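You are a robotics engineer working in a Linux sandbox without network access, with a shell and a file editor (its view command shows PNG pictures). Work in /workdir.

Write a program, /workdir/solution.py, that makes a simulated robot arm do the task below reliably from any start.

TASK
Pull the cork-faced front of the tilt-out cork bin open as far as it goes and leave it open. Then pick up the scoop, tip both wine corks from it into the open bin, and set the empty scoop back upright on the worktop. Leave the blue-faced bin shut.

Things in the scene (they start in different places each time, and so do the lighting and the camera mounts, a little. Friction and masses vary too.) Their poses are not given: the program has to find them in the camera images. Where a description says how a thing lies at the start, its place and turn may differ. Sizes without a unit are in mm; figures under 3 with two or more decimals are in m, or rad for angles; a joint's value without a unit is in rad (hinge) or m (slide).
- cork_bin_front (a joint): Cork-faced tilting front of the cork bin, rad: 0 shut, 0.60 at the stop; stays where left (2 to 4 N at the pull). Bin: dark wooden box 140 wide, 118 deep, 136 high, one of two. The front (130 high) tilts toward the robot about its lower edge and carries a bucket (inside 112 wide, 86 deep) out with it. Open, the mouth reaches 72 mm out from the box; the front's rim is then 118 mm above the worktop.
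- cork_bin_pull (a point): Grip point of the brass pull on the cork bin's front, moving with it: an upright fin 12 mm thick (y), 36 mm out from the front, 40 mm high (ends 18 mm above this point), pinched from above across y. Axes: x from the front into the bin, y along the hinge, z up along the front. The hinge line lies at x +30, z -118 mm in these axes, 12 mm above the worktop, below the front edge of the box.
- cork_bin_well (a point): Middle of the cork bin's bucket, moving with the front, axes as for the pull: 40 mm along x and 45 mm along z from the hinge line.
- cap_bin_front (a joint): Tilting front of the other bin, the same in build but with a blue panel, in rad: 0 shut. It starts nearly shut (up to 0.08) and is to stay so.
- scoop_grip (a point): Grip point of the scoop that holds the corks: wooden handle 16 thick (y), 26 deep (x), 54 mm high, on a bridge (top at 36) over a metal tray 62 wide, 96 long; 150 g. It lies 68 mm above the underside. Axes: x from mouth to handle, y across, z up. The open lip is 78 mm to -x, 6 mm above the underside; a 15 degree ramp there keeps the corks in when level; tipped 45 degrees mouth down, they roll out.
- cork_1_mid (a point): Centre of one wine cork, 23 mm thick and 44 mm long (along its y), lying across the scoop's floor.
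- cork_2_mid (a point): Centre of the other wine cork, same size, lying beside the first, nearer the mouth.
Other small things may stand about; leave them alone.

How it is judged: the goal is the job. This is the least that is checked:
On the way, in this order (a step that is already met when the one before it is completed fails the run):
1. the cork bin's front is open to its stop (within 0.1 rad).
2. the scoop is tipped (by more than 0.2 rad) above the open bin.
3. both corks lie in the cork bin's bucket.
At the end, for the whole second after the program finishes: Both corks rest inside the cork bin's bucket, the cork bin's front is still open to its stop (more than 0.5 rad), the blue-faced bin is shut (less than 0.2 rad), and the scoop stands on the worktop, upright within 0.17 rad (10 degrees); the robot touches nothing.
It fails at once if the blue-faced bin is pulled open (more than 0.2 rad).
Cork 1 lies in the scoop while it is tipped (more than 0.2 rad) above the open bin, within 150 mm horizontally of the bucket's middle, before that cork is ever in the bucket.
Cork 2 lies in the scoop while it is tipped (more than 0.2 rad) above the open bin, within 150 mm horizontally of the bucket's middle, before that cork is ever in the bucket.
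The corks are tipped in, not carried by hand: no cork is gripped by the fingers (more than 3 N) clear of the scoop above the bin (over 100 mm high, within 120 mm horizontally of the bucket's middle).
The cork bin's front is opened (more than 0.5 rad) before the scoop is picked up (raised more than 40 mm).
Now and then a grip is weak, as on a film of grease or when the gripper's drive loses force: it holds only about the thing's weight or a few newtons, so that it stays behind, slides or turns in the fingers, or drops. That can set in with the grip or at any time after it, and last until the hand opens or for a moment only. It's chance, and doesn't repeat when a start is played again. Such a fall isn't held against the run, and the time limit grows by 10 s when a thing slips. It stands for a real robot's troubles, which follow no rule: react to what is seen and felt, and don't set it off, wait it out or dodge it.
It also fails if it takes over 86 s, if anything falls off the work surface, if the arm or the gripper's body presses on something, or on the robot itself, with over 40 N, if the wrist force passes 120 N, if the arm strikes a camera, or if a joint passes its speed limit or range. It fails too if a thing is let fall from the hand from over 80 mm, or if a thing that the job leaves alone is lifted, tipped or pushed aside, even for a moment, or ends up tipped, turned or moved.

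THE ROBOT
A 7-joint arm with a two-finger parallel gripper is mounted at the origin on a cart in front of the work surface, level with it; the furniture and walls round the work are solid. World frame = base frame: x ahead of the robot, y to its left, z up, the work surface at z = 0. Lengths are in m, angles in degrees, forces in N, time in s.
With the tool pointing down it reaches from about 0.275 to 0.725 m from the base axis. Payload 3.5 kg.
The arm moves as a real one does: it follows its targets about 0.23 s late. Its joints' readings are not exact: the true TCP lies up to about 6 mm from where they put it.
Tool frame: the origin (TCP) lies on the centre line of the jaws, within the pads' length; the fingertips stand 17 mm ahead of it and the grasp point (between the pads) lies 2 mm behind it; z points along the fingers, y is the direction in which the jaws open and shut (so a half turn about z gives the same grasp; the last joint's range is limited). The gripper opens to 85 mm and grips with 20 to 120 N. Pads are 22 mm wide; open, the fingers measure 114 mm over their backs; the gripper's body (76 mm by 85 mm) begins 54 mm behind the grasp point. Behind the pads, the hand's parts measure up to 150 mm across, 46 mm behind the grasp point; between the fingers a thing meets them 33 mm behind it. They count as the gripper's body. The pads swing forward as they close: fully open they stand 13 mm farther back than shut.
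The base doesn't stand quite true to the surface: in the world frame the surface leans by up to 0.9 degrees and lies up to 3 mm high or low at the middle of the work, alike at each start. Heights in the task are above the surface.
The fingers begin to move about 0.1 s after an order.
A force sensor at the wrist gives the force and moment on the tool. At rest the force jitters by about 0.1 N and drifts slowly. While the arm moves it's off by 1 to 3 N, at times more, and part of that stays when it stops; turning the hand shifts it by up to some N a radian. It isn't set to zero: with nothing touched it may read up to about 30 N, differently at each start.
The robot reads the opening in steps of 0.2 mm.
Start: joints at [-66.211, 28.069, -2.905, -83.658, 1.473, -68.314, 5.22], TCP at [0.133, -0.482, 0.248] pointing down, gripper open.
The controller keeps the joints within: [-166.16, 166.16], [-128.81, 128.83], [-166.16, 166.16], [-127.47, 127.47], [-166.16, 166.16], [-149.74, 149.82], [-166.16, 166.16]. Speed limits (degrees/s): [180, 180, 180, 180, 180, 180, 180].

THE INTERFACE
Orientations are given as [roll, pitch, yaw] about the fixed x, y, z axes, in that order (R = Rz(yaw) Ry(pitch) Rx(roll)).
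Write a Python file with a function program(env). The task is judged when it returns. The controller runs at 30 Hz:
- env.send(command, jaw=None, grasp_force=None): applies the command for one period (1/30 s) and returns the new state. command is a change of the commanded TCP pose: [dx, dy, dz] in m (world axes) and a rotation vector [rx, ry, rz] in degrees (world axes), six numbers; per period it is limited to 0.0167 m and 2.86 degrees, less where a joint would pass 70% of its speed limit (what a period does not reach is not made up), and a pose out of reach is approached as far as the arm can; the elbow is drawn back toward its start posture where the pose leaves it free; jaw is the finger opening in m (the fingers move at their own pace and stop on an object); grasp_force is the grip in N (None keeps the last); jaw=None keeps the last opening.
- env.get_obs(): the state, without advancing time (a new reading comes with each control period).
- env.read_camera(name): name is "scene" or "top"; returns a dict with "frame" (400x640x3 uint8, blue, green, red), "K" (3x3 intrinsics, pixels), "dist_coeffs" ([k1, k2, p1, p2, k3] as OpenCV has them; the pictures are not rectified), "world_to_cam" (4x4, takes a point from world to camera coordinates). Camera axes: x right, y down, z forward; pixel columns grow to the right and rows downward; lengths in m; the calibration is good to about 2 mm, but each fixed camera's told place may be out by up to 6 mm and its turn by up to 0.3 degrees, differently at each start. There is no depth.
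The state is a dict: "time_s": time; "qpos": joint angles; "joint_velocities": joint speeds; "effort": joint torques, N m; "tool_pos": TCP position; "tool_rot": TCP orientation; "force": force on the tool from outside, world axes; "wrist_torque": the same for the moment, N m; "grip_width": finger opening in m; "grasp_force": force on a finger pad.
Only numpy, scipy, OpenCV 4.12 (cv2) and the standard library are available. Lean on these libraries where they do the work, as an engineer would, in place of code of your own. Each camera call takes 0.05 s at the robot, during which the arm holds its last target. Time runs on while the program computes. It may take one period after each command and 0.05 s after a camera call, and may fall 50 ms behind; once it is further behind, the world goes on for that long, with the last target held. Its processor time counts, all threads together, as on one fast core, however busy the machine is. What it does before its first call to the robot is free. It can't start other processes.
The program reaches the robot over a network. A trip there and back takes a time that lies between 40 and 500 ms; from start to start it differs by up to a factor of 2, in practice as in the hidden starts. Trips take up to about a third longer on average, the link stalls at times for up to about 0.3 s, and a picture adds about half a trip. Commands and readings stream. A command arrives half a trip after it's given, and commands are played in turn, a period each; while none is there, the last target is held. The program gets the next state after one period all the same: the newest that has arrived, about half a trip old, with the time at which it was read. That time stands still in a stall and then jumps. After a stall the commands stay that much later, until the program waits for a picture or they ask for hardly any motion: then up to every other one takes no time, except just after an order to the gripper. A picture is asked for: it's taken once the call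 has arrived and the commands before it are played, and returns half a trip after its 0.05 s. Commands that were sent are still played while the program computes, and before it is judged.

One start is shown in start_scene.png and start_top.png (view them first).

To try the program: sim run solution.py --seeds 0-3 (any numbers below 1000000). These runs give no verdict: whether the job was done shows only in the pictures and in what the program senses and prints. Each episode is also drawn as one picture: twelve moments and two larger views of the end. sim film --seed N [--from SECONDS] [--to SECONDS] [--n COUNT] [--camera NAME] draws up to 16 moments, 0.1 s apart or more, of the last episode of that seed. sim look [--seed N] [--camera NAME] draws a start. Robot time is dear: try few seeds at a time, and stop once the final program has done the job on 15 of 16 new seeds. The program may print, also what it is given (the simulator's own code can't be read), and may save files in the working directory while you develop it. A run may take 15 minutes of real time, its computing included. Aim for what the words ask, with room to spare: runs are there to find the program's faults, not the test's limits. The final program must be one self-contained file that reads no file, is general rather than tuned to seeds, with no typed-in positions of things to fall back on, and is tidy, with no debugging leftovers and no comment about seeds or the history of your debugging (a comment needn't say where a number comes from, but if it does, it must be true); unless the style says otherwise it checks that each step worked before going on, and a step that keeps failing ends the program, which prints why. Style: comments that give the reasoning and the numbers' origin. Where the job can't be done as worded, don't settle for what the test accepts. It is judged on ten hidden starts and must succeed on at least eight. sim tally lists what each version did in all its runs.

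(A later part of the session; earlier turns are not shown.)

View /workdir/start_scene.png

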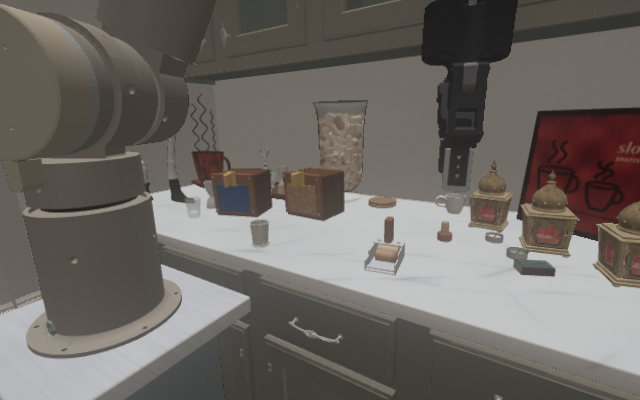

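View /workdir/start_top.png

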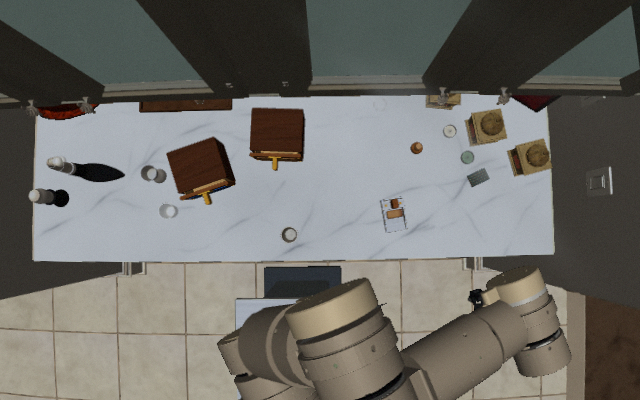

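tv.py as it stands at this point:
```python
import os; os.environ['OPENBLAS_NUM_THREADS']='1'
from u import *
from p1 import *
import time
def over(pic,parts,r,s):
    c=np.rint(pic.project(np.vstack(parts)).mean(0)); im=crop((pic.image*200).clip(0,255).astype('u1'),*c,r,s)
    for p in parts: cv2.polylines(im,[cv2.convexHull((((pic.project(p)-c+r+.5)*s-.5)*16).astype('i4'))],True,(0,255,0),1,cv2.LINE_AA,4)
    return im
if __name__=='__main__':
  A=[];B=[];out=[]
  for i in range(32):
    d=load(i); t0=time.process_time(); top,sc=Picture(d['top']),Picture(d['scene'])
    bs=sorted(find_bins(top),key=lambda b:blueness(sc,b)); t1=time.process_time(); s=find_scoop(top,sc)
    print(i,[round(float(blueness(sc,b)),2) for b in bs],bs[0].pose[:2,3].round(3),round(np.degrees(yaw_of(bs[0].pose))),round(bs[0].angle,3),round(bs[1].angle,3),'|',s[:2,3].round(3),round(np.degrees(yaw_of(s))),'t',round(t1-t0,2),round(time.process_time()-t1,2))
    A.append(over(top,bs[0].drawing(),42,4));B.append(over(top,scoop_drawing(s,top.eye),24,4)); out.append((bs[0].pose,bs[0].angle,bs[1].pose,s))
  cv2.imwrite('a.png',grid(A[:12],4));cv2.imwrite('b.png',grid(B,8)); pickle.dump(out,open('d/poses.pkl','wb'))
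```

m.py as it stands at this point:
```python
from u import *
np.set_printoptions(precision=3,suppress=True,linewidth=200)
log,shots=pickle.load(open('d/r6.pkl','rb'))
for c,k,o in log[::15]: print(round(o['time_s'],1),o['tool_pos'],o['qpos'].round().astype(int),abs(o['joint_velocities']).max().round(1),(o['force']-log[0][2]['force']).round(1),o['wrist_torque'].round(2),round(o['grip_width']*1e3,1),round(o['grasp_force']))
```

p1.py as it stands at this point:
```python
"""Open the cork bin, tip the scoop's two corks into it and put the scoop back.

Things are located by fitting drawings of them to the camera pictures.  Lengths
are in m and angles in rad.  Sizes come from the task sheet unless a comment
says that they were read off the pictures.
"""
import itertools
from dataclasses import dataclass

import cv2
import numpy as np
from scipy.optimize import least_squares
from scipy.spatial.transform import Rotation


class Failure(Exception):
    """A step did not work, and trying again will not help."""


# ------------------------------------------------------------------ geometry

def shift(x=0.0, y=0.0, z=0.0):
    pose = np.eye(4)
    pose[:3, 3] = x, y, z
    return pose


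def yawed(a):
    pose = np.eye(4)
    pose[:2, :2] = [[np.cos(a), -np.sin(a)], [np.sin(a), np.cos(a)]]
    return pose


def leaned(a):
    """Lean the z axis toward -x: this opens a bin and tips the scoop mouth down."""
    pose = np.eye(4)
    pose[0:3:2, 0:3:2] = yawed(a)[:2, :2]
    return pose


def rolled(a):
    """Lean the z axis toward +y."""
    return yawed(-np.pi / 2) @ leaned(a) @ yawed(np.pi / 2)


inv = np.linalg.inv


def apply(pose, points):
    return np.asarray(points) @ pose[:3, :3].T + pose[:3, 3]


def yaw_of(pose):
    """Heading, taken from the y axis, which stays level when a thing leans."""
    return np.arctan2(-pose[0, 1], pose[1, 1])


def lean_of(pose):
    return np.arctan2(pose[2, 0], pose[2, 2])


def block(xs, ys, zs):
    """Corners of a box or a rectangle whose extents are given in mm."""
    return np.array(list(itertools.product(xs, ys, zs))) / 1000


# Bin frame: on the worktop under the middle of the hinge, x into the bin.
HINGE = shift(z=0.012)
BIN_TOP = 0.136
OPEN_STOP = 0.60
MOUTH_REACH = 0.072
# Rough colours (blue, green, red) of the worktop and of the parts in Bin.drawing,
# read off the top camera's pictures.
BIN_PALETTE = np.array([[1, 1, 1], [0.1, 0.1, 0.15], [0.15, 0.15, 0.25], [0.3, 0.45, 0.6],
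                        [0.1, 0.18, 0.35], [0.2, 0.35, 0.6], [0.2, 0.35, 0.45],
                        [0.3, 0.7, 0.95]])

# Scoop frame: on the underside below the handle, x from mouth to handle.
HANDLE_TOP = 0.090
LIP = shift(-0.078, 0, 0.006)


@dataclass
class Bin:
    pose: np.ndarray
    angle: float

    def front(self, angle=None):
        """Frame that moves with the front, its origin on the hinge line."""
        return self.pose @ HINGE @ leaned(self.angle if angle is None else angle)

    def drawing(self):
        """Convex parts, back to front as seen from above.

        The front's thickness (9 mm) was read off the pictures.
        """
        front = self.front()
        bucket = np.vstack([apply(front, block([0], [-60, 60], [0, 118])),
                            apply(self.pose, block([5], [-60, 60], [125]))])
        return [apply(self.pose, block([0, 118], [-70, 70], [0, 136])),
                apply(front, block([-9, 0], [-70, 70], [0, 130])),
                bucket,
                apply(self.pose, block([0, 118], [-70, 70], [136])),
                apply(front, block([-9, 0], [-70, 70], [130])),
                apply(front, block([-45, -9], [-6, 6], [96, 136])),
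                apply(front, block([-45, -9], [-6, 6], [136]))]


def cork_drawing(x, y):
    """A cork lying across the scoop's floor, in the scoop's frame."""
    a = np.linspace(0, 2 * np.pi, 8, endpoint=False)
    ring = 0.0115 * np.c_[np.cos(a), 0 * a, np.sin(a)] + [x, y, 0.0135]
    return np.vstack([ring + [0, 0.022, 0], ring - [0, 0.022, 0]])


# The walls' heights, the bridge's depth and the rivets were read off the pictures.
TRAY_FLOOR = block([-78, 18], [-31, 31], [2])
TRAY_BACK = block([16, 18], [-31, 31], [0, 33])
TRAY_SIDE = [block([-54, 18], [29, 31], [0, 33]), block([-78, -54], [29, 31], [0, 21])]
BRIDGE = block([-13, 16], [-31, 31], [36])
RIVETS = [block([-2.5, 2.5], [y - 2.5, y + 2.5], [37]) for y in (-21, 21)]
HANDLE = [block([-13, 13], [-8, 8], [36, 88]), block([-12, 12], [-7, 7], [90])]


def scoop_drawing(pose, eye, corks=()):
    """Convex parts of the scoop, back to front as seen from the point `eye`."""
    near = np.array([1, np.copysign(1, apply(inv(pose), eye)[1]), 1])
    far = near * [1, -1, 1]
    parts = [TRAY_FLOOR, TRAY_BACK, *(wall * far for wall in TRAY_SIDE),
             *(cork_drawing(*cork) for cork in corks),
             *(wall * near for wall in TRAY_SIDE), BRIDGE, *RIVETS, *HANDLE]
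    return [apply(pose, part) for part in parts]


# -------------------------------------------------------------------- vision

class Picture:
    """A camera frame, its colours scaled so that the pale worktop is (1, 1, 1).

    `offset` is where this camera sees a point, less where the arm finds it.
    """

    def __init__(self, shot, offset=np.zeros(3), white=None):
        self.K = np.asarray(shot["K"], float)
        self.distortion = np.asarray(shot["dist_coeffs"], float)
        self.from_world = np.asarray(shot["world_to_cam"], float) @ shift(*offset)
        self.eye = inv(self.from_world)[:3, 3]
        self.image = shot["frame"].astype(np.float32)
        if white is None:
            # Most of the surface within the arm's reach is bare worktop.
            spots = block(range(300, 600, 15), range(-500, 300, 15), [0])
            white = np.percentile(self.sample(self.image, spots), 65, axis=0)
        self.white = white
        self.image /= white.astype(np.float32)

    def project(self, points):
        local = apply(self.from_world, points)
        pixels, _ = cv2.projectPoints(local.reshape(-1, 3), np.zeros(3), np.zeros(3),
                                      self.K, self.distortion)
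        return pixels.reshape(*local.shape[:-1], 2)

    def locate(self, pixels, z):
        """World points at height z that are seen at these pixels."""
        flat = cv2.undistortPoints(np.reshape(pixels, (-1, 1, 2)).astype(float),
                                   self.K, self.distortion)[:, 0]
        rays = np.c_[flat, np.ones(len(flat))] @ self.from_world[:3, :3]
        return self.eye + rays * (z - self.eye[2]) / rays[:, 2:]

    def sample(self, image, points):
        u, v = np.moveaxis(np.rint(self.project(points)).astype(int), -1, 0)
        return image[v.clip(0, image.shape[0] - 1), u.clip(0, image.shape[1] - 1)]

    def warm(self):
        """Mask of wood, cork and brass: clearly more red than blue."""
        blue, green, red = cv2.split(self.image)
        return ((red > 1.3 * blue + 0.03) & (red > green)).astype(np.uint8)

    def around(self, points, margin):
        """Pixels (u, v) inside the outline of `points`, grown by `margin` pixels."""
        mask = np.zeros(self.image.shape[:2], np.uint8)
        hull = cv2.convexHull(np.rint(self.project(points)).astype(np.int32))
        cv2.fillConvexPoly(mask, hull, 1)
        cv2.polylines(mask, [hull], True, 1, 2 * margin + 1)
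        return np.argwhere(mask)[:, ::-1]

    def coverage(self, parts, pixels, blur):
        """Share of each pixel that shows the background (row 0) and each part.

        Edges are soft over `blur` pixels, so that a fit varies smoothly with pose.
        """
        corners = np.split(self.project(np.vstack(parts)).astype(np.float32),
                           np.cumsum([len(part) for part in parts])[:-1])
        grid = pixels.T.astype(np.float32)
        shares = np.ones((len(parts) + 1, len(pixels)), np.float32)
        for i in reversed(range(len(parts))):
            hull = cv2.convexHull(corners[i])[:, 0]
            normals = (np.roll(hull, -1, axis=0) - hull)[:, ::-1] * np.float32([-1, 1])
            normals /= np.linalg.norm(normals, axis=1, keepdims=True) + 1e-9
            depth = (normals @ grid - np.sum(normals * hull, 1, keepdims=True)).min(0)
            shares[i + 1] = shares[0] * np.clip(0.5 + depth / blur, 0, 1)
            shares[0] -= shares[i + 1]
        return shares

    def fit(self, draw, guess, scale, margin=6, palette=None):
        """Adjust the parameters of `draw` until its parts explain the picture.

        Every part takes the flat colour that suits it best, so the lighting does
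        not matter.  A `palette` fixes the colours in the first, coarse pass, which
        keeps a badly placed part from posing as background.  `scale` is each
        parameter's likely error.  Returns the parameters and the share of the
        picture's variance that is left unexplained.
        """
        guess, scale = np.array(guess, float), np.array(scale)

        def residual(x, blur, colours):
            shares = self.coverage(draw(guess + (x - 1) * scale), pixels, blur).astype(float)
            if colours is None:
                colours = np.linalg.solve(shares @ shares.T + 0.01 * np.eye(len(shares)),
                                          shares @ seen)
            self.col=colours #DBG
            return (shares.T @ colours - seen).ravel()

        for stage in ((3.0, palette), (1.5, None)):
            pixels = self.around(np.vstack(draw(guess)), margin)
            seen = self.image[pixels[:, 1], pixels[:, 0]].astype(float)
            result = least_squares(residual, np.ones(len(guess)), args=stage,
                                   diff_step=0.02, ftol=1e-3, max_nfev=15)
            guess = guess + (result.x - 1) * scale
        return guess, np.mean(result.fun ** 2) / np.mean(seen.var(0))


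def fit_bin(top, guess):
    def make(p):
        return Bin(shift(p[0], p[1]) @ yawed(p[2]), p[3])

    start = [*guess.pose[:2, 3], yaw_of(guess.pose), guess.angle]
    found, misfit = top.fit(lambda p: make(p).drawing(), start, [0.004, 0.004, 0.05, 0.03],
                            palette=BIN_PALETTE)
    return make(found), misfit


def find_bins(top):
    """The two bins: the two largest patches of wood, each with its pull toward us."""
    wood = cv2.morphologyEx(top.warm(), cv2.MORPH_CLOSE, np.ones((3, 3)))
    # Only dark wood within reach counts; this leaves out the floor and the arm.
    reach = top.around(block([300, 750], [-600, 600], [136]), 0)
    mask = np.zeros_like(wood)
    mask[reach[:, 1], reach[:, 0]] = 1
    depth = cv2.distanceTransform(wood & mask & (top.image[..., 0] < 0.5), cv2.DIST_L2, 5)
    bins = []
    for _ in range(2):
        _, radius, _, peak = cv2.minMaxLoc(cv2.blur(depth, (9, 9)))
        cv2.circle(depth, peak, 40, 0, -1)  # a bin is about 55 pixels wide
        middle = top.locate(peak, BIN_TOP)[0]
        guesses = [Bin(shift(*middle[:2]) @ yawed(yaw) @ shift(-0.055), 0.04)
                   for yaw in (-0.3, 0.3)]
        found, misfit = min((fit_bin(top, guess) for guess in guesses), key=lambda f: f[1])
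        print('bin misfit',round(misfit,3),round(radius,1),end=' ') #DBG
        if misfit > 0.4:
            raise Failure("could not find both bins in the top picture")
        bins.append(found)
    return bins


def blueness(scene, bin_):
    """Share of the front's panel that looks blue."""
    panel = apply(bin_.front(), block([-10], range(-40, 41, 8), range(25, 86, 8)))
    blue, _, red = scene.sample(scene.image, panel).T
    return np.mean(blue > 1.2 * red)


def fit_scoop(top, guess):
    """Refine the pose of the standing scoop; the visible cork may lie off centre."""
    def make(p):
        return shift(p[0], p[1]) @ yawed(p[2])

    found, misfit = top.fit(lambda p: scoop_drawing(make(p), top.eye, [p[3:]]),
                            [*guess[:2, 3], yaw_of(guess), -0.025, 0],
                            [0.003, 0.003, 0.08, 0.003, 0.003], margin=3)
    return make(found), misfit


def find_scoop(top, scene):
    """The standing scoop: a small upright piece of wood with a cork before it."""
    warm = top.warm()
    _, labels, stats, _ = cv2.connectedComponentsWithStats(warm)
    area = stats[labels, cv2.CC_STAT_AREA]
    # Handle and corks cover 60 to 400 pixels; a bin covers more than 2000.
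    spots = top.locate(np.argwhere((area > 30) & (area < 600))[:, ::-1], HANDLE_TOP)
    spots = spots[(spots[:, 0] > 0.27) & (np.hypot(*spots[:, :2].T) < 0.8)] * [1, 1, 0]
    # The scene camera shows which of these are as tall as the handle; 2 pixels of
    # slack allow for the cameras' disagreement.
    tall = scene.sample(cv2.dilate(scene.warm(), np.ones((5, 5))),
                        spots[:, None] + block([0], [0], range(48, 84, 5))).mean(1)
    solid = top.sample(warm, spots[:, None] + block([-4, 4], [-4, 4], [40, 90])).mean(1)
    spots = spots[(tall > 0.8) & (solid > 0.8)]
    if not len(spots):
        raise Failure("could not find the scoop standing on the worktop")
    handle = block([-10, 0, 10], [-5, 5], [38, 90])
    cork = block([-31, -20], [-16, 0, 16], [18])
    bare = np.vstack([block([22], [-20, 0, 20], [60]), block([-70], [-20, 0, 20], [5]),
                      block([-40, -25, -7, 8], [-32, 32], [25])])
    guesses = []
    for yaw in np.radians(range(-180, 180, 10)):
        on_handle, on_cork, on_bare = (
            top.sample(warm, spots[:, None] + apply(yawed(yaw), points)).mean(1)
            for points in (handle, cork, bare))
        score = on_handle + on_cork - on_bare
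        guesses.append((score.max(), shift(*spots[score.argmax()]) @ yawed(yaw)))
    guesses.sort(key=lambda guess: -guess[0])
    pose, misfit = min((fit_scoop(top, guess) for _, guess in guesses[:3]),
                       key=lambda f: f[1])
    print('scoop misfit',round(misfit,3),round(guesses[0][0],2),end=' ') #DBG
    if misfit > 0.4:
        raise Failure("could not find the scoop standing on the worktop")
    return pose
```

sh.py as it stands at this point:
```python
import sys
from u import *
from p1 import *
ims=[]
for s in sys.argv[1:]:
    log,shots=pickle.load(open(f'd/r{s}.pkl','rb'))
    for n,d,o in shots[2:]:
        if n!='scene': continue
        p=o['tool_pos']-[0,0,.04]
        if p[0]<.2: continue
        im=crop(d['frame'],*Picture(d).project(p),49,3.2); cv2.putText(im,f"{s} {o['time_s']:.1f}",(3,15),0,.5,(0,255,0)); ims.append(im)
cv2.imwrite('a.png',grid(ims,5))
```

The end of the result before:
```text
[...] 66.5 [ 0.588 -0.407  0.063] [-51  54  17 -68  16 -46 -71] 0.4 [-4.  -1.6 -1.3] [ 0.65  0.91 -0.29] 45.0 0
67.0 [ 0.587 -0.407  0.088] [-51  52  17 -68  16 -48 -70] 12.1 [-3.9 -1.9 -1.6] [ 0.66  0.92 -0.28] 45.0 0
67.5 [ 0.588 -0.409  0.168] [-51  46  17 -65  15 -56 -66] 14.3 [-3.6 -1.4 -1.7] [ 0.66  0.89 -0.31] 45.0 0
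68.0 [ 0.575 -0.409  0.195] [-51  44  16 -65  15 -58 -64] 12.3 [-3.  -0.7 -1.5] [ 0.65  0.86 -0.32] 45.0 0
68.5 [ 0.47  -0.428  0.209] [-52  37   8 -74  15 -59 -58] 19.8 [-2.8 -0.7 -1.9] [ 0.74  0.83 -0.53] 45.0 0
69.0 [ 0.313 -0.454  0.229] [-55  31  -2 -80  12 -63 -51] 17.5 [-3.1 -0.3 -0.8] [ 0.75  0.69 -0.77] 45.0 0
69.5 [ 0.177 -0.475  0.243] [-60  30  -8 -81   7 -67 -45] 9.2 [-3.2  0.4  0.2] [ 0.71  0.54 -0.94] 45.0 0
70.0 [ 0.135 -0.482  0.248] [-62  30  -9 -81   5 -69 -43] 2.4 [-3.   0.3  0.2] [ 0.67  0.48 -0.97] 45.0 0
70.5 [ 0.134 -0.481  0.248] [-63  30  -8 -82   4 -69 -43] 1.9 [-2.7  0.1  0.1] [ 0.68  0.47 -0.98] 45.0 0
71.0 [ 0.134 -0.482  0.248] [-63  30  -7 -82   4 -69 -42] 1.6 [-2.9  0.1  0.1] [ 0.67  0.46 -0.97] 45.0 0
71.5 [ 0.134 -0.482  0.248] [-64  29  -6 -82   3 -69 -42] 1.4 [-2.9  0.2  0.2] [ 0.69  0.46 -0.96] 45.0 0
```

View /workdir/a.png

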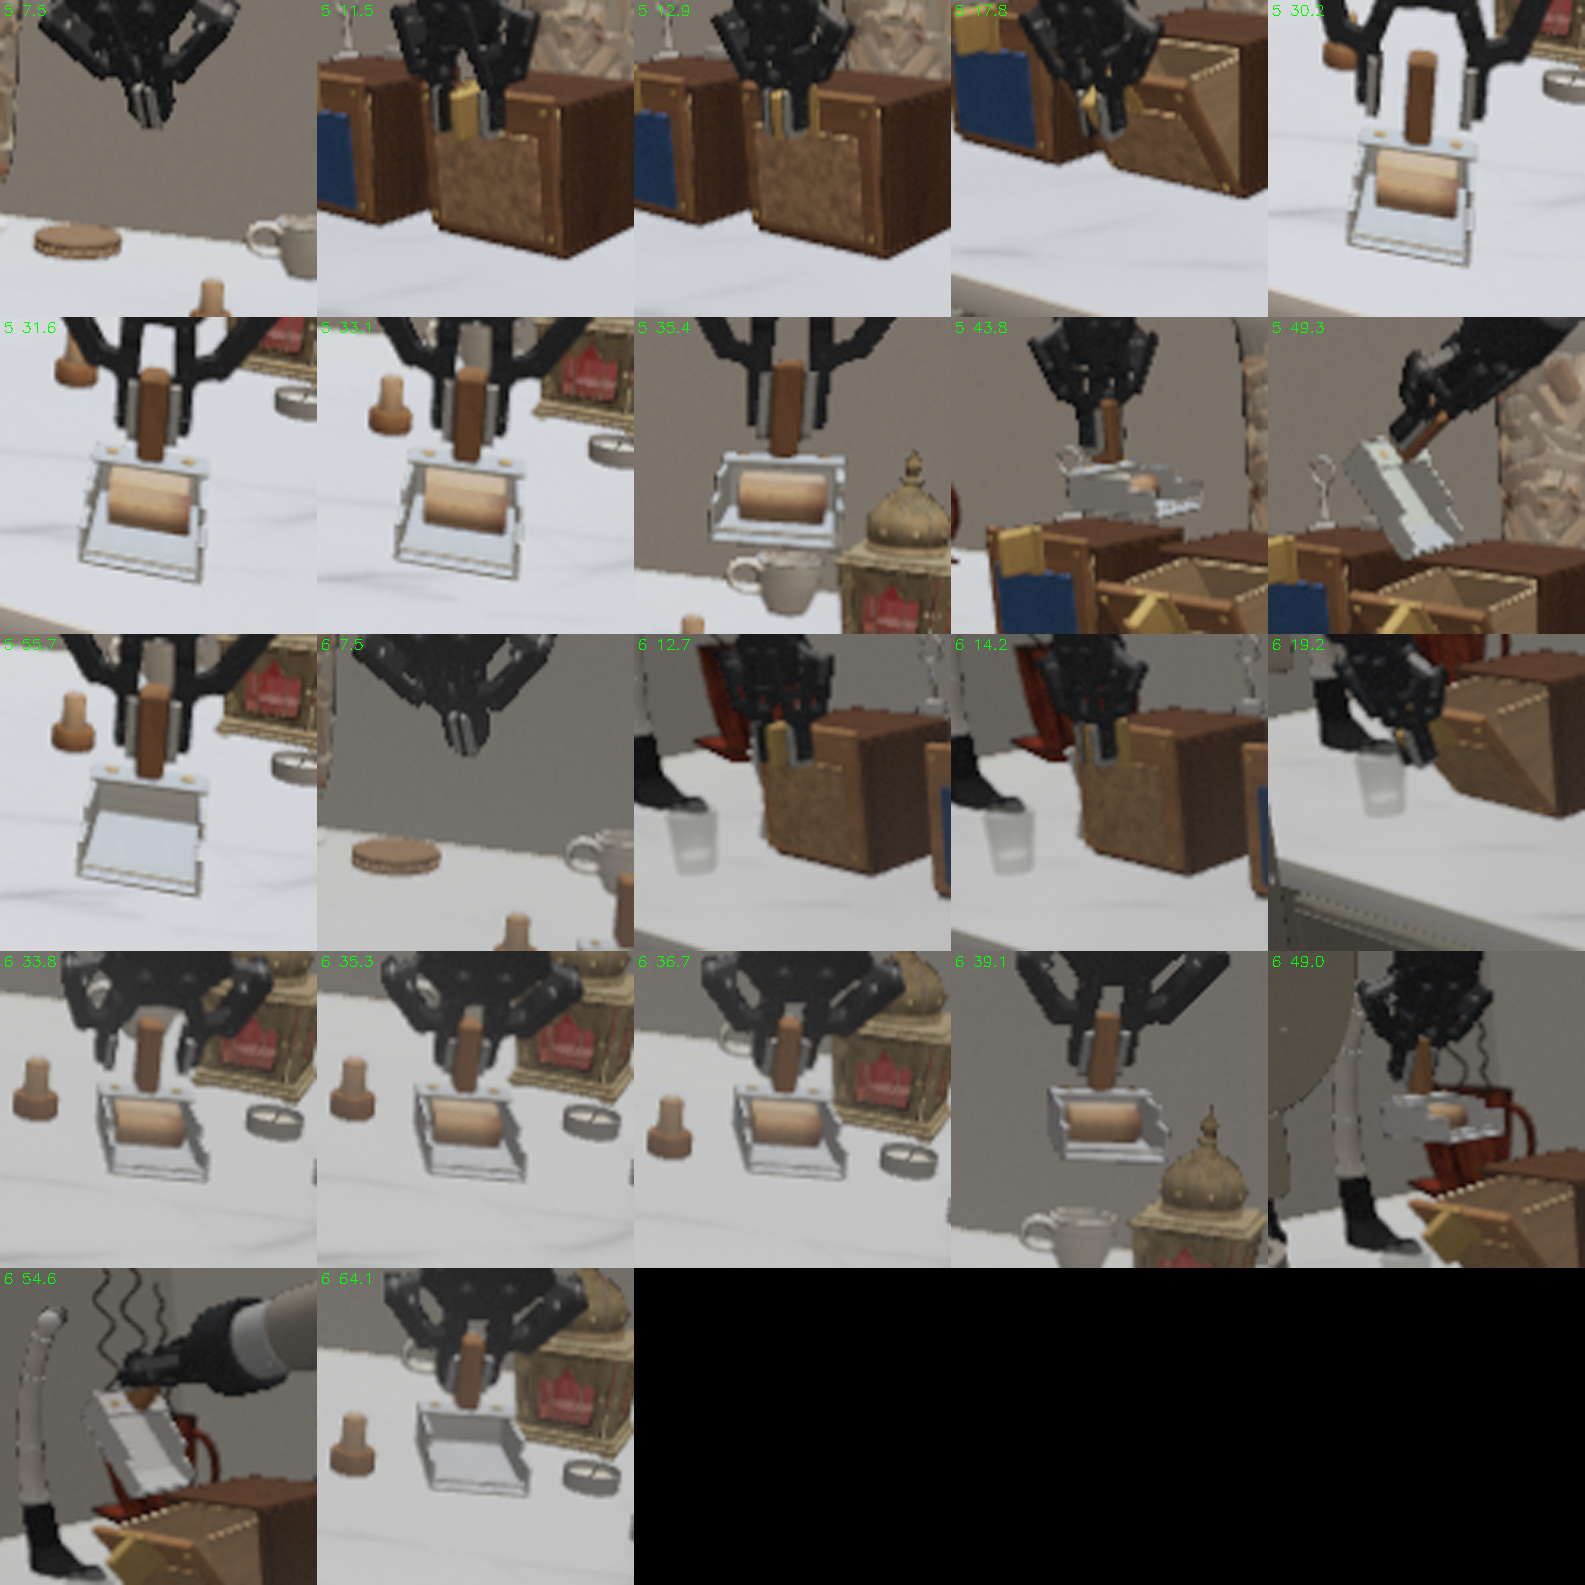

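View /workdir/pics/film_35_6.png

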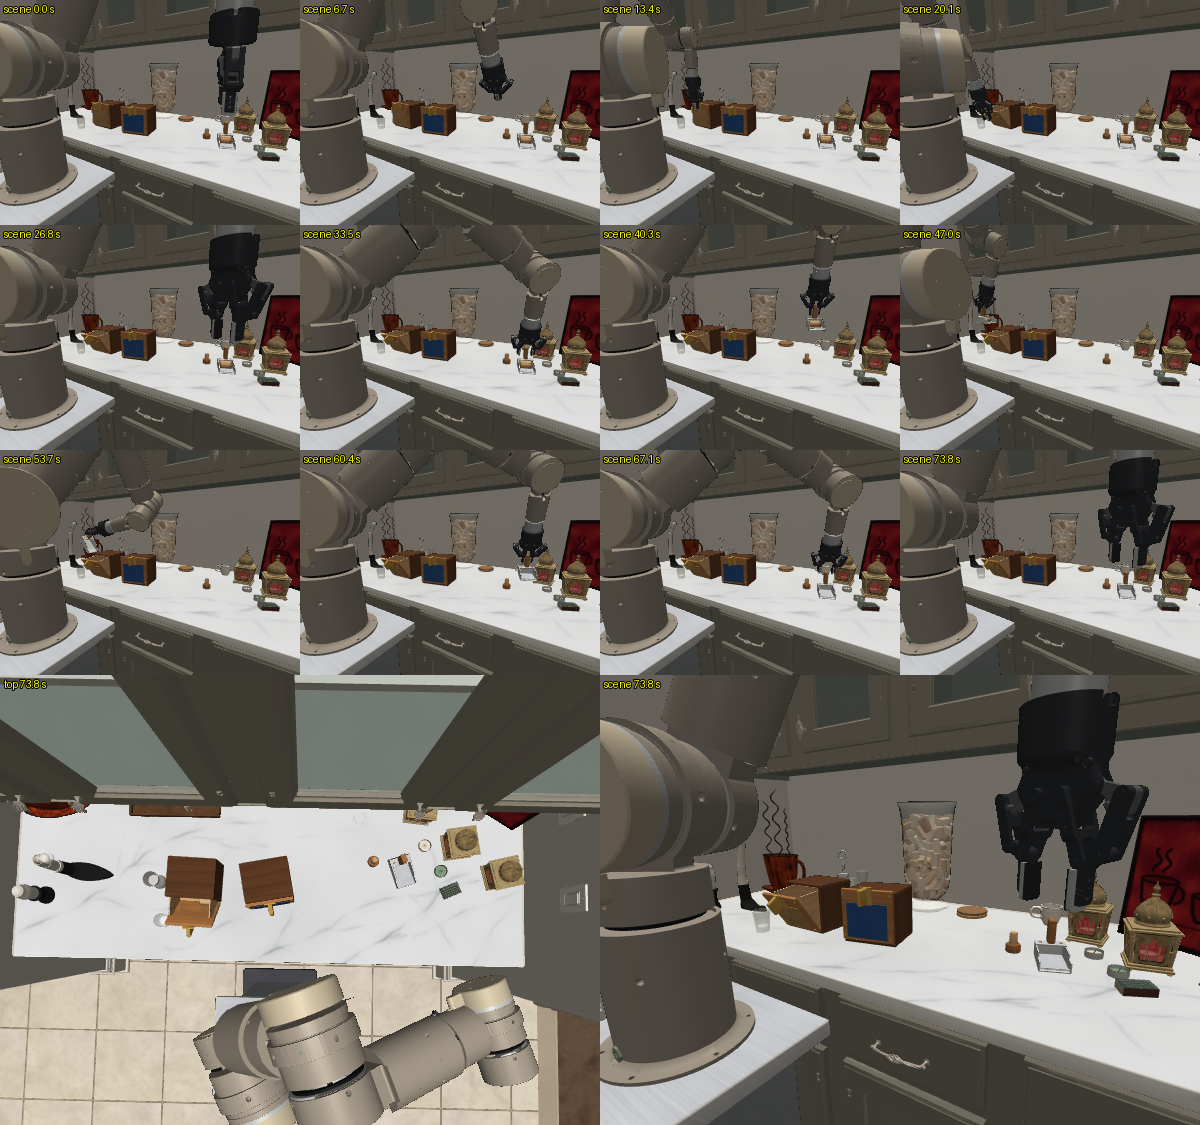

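```bash
cd /workdir; sim film --seed 5 --from 45.6 --to 47.1 --n 16 --camera scene
python3 - <<'E'
s=open('p1.py').read()
a=s.index('    def fit(self'); b=s.index('def fit_bin')
s=s[:a]+'''    def fit(self, draw, guess, scale, margin=6, palette=None, backdrop=None, pixels=None):
        """Adjust the parameters of `draw` until its parts explain the picture.

        Every part takes the flat colour that suits it best, so the lighting does
        not matter.  A `palette` fixes the colours in the first, coarse pass, which
        keeps a badly placed part from posing as background.  The background is
        plain unless `backdrop` gives an image of it.  `scale` is each parameter's
        likely error.  Returns the parameters and the share of the variance of
        `pixels` (by default, those around the drawing) that is left unexplained.
        """
        guess, scale = np.array(guess, float), np.array(scale)

        def residual(x, blur, colours):
            shares = self.coverage(draw(guess + (x - 1) * scale), area, blur).astype(float)
            wanted = seen
            if backdrop is not None:
                wanted = seen - shares[0, :, None] * backdrop[area[:, 1], area[:, 0]]
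                shares = shares[1:]
            if colours is None:
                colours = np.linalg.solve(shares @ shares.T + 0.01 * np.eye(len(shares)),
                                          shares @ wanted)
            return (shares.T @ colours - wanted).ravel()

        for stage in ((3.0, palette), (1.5, None)):
            area = self.around(np.vstack(draw(guess)), margin) if pixels is None else pixels
            seen = self.image[area[:, 1], area[:, 0]].astype(float)
            # x starts at 1 because diff_step is relative to it.
            result = least_squares(residual, np.ones(len(guess)), args=stage,
                                   diff_step=0.02, ftol=1e-3, max_nfev=15)
            guess = guess + (result.x - 1) * scale
        return guess, np.mean(result.fun ** 2) / np.mean(seen.var(0))


'''+s[b:]
s+='''

def fit_slip(scene, backdrop, pivot, loaded):
    """How the held scoop has slid and turned between the pads.

    `pivot` is the pose its grip point would have without any slip.  Returns the
    scoop's pose.  The pads leave it free to slide down and to turn about y; the
    fit's third parameter takes up the camera's sideways error.
    """
    def make(p):
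        return pivot @ leaned(p[1]) @ shift(z=-GRIP_HEIGHT - p[0])

    def draw(p):
        aside = shift(*p[2] * scene.from_world[0, :3])
        fingers = [apply(aside @ pivot, block([-11, 11], [8 * side, 21 * side], [-19, 40]))
                   for side in (-1, 1)]
        corks = [(0, 0), (-0.025, 0)] if loaded else []
        return scoop_drawing(aside @ make(p), scene.eye, corks) + fingers

    starts = [(0, 0, 0), (0, 0.3, 0), (0.015, 0.1, 0), (0.02, 0.4, 0)]
    tray = block([-78, 18], [-31, 31], [0, 36])
    pixels = scene.around(np.vstack([apply(make(p), tray) for p in starts]), 3)
    fits=[scene.fit(draw, start, [0.003, 0.06, 0.003], backdrop=backdrop, pixels=pixels) for start in starts]
    print([(f[0].round(3),round(f[1],3)) for f in fits]) #DBG
    found, misfit = min(fits, key=lambda f: f[1])
    return draw(found)
GRIP_HEIGHT=.066
'''
open('p1.py','w').write(s)
E
cat p1.py p2.py > lib.py; cat > m.py <<'E'
from tv import *
from lib import *
np.set_printoptions(precision=3,suppress=True,legacy='1.25')
def hand(o):
    p=shift(*o['tool_pos']);p[:3,:3]=Rotation.from_euler('xyz',o['tool_rot'],degrees=True).as_matrix()*[1,-1,-1];return p
ims=[]
for s,pre in((5,0),(6,.48)):
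    log,shots=pickle.load(open(f'd/r{s}.pkl','rb'))
    for n in('top','scene'):
        sc=[x for x in shots if x[0]==n]; b=Picture(sc[0][1]); off,_=camera_offset(Picture(sc[1][1],white=b.white),b,hand(sc[1][2]))
        P=[Picture(x[1],off,b.white) for x in sc]
        ims.append(over(P[1],[apply(hand(sc[1][2]),block([-11,11],[-13,13],[-17,18]))],17,9))
        if n=='top': ims.append(over(P[-1],fit_bin(P[-1],Bin(min(find_bins(P[0]),key=lambda q:abs(q.pose[1,3]-(.2 if s==6 else -.05))).pose,.6))[0].drawing(),52,3))
    S=hand(sc[7][2])@inv(shift(z=.066)@leaned(pre)@shift(z=-.002))
    m=np.zeros((400,640),'u1');px=P[5].around(np.vstack(scoop_drawing(S,P[5].eye)),5);m[px[:,1],px[:,0]]=1
    bg=P[5].image.copy(); bg[:,400:]=np.maximum(P[0].image,P[1].image)[:,400:]
    bg=cv2.inpaint((bg*180).clip(0,255).astype('u1'),m,3,cv2.INPAINT_TELEA)/180
    for i in range(7,13):
        t=time.process_time();d=fit_slip(P[i],bg,hand(sc[i][2])@shift(z=.002)@leaned(-pre),i<11);print(time.process_time()-t); ims.append(over(P[i],d,31,5))
cv2.imwrite('a.png',grid(ims,5))
E
python3 m.py; ls pics
```

View /workdir/a.png

```text
picture: /workdir/pics/part_0_5.png
bin misfit 0.027 22.8 bin misfit 0.042 22.4 [(array([0.003, 0.036, 0.003]), 0.19), (array([0.003, 0.036, 0.003]), 0.19), (array([0.003, 0.036, 0.003]), 0.19), (array([0.003, 0.036, 0.003]), 0.19)]
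0.22963683600000007
[(array([0.004, 0.045, 0.002]), 0.186), (array([0.004, 0.045, 0.002]), 0.186), (array([0.004, 0.045, 0.002]), 0.186), (array([0.004, 0.045, 0.002]), 0.186)]
0.2305267980000001
[(array([ 0.003, -0.018,  0.002]), 0.18), (array([ 0.003, -0.017,  0.003]), 0.181), (array([ 0.011, -0.135,  0.003]), 0.337), (array([ 0.003, -0.017,  0.002]), 0.18)]
0.334862338
[(array([ 0.004, -0.014,  0.005]), 0.127), (array([0.001, 0.238, 0.005]), 0.192), (array([ 0.004, -0.012,  0.005]), 0.127), (array([0.011, 0.538, 0.006]), 0.303)]
0.419156332
[(array([ 0.009, -0.01 ,  0.008]), 0.144), (array([ 0.009, -0.01 ,  0.008]), 0.144), (array([0.027, 0.073, 0.005]), 0.315), (array([0.028, 0.086, 0.005]), 0.318)]
0.28372095900000005
[(array([0.004, 0.047, 0.002]), 0.147), (array([0.004, 0.047, 0.002]), 0.147), (array([0.007, 0.113, 0.002]), 0.182), (array([0.004, 0.047, 0.002]), 0.147)]
0.2856457510000001
bin misfit 0.061 21.9 bin misfit 0.025 21.8 [(array([0.005, 0.068, 0.002]), 0.24), (array([0.004, 0.074, 0.002]), 0.24), (array([0.005, 0.067, 0.002]), 0.24), (array([0.004, 0.073, 0.002]), 0.24)]
0.2852705790000001
[(array([0.005, 0.017, 0.002]), 0.123), (array([0.005, 0.017, 0.002]), 0.123), (array([0.005, 0.016, 0.002]), 0.123), (array([0.005, 0.017, 0.002]), 0.123)]
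0.24412829700000005
[(array([ 0.005, -0.011,  0.002]), 0.283), (array([ 0.005, -0.011,  0.002]), 0.283), (array([ 0.005, -0.011,  0.002]), 0.283), (array([ 0.005, -0.011,  0.002]), 0.283)]
0.3497818770000003
[(array([0.003, 0.018, 0.006]), 0.154), (array([0.003, 0.018, 0.006]), 0.154), (array([ 0.005, -0.01 ,  0.005]), 0.157), (array([ 0.007, -0.034,  0.004]), 0.171)]
0.396982886
[(array([ 0.01 , -0.047,  0.007]), 0.123), (array([ 0.01 , -0.046,  0.007]), 0.123), (array([ 0.01 , -0.05 ,  0.007]), 0.123), (array([ 0.01 , -0.043,  0.007]), 0.123)]
0.3242209100000002
[(array([0.005, 0.031, 0.002]), 0.111), (array([0.005, 0.03 , 0.002]), 0.111), (array([0.005, 0.031, 0.002]), 0.111), (array([0.005, 0.031, 0.002]), 0.111)]
0.20675951000000037
film_35_5.png
film_35_6.png
film_9_3.png
part_0_5.png
```

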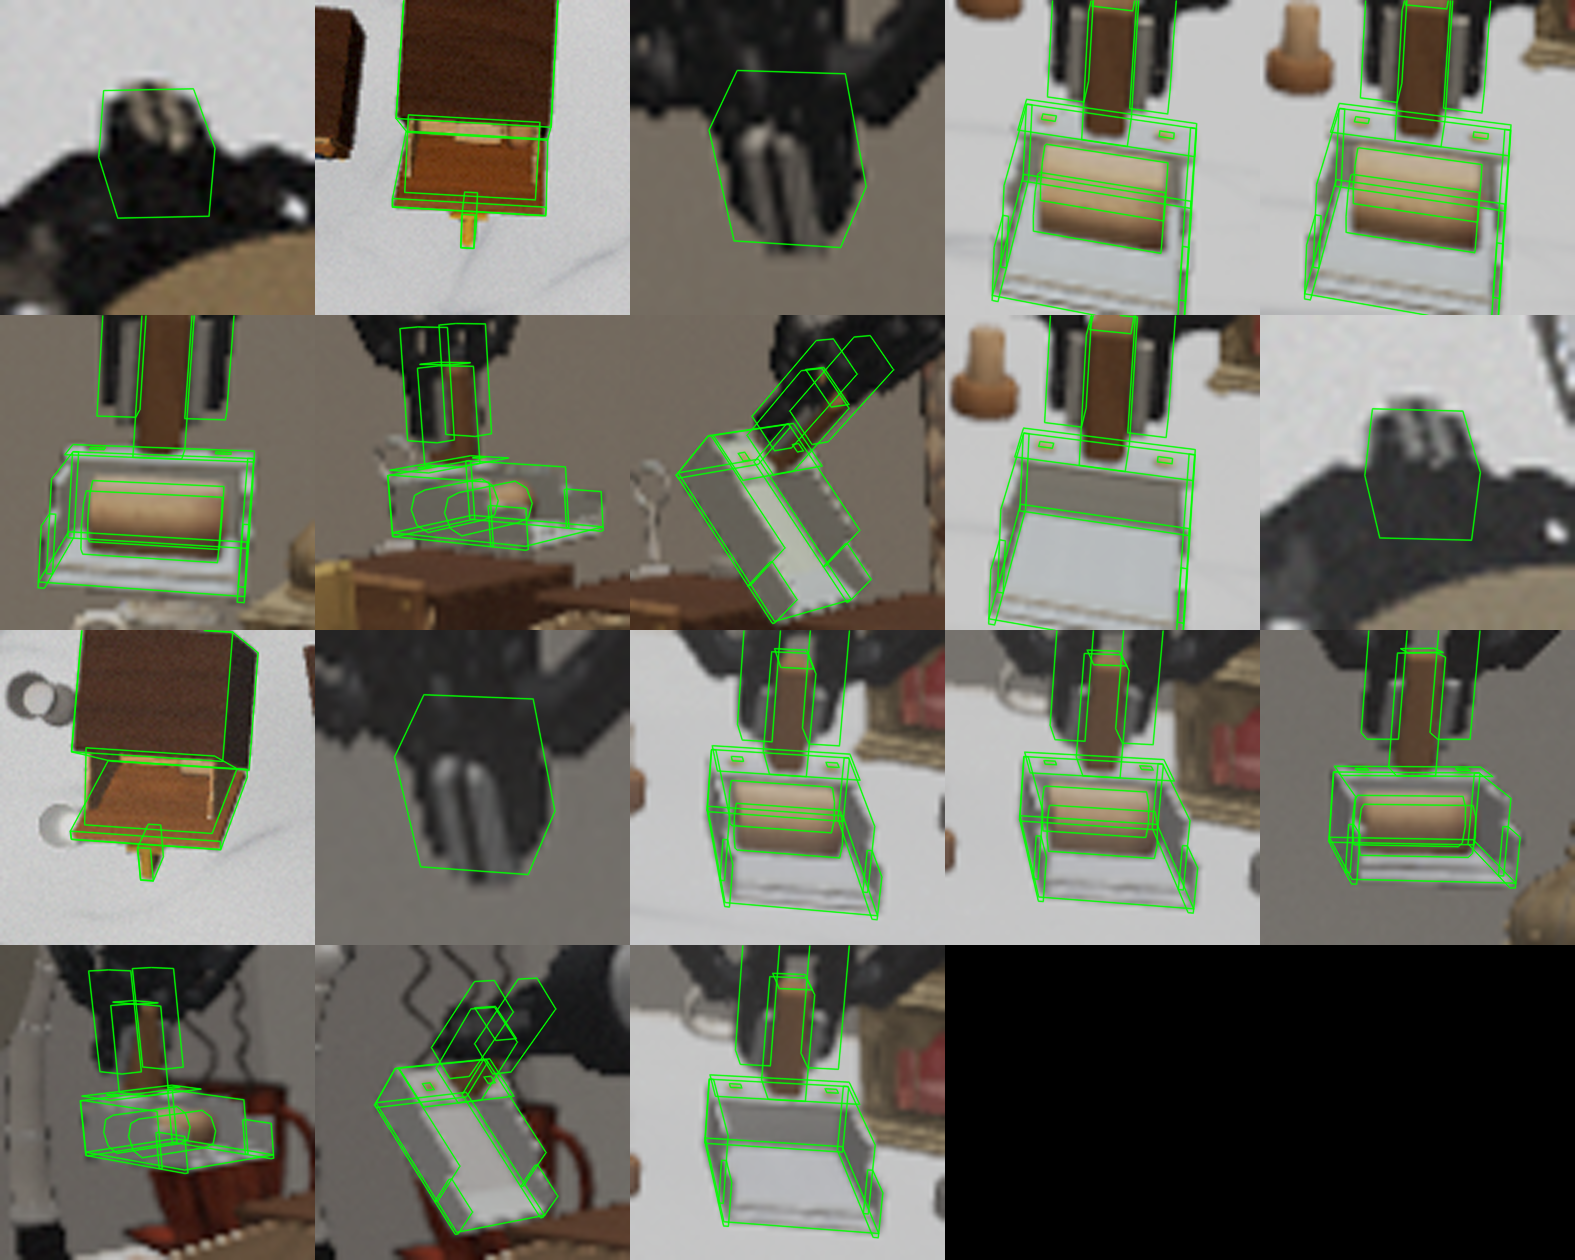

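View /workdir/pics/part_0_5.png

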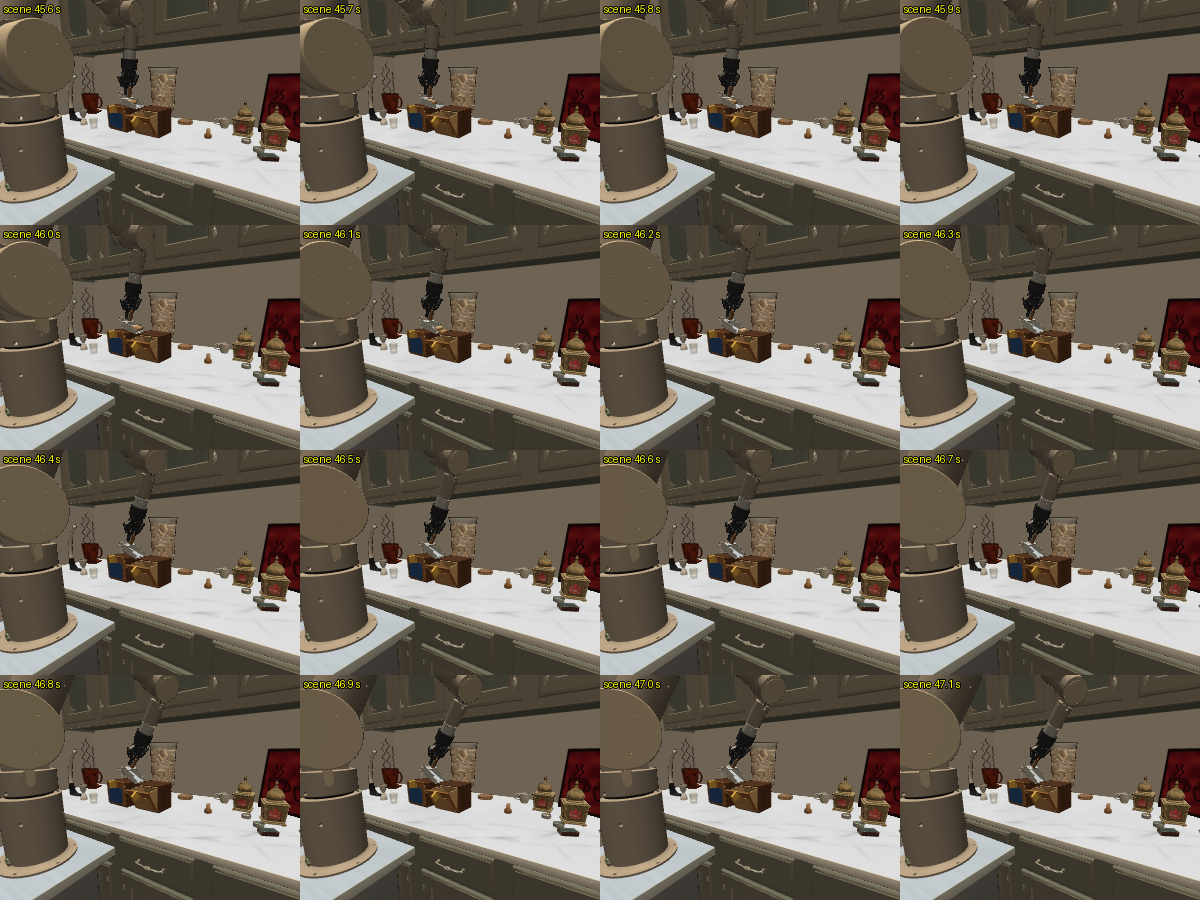

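```bash
cd /workdir; cat > m.py <<'E'
import numpy as np,pickle
from scipy.spatial.transform import Rotation as R
log,_=pickle.load(open('d/r5.pkl','rb'))
print([(round(o['time_s'],2),round(float(np.arccos(-R.from_euler('xyz',o['tool_rot'],degrees=True).as_matrix()[2,2])),2)) for c,k,o in log if 45.5<o['time_s']<46.4][::3])
for T in(3.5,2,1.5,1.2):
  for x0 in(.025,0):
    out=[]
    for mu in(0,.02,.05,.1,.2):
        x=x0;v=t=a=0
        while x<.078:
            t+=.001;s=min(t/T,1);a+=(.85*s*s*(3-2*s)-a)*.001/.1
            g=np.sin(a-(.26 if x>.053 else 0)); acc=6.54*(g-mu*np.sign(v)) if abs(v)>1e-4 or abs(g)>mu else 0
            v+=acc*.001;x+=v*.001
        out.append((round(a,2),round(float(v),2)))
    print(T,x0,out)
E
python3 m.py
```

```text
[(45.51, 0.13), (45.61, 0.16), (45.71, 0.19), (45.81, 0.22), (45.91, 0.25), (46.01, 0.28), (46.11, 0.32), (46.21, 0.35), (46.31, 0.39)]
3.5 0.025 [(0.3, 0.14), (0.4, 0.14), (0.39, 0.05), (0.31, 0.06), (0.41, 0.1)]
3.5 0 [(0.16, 0.13), (0.19, 0.19), (0.24, 0.22), (0.3, 0.24), (0.42, 0.26)]
2 0.025 [(0.24, 0.12), (0.27, 0.16), (0.31, 0.19), (0.37, 0.21), (0.48, 0.23)]
2 0 [(0.25, 0.29), (0.29, 0.32), (0.33, 0.34), (0.4, 0.36), (0.51, 0.37)]
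1.5 0.025 [(0.28, 0.2), (0.32, 0.23), (0.36, 0.25), (0.43, 0.27), (0.54, 0.28)]
1.5 0 [(0.31, 0.36), (0.35, 0.38), (0.4, 0.4), (0.46, 0.42), (0.57, 0.43)]
1.2 0.025 [(0.33, 0.25), (0.37, 0.28), (0.41, 0.3), (0.47, 0.31), (0.59, 0.32)]
1.2 0 [(0.37, 0.42), (0.41, 0.44), (0.45, 0.45), (0.52, 0.47), (0.63, 0.47)]
```

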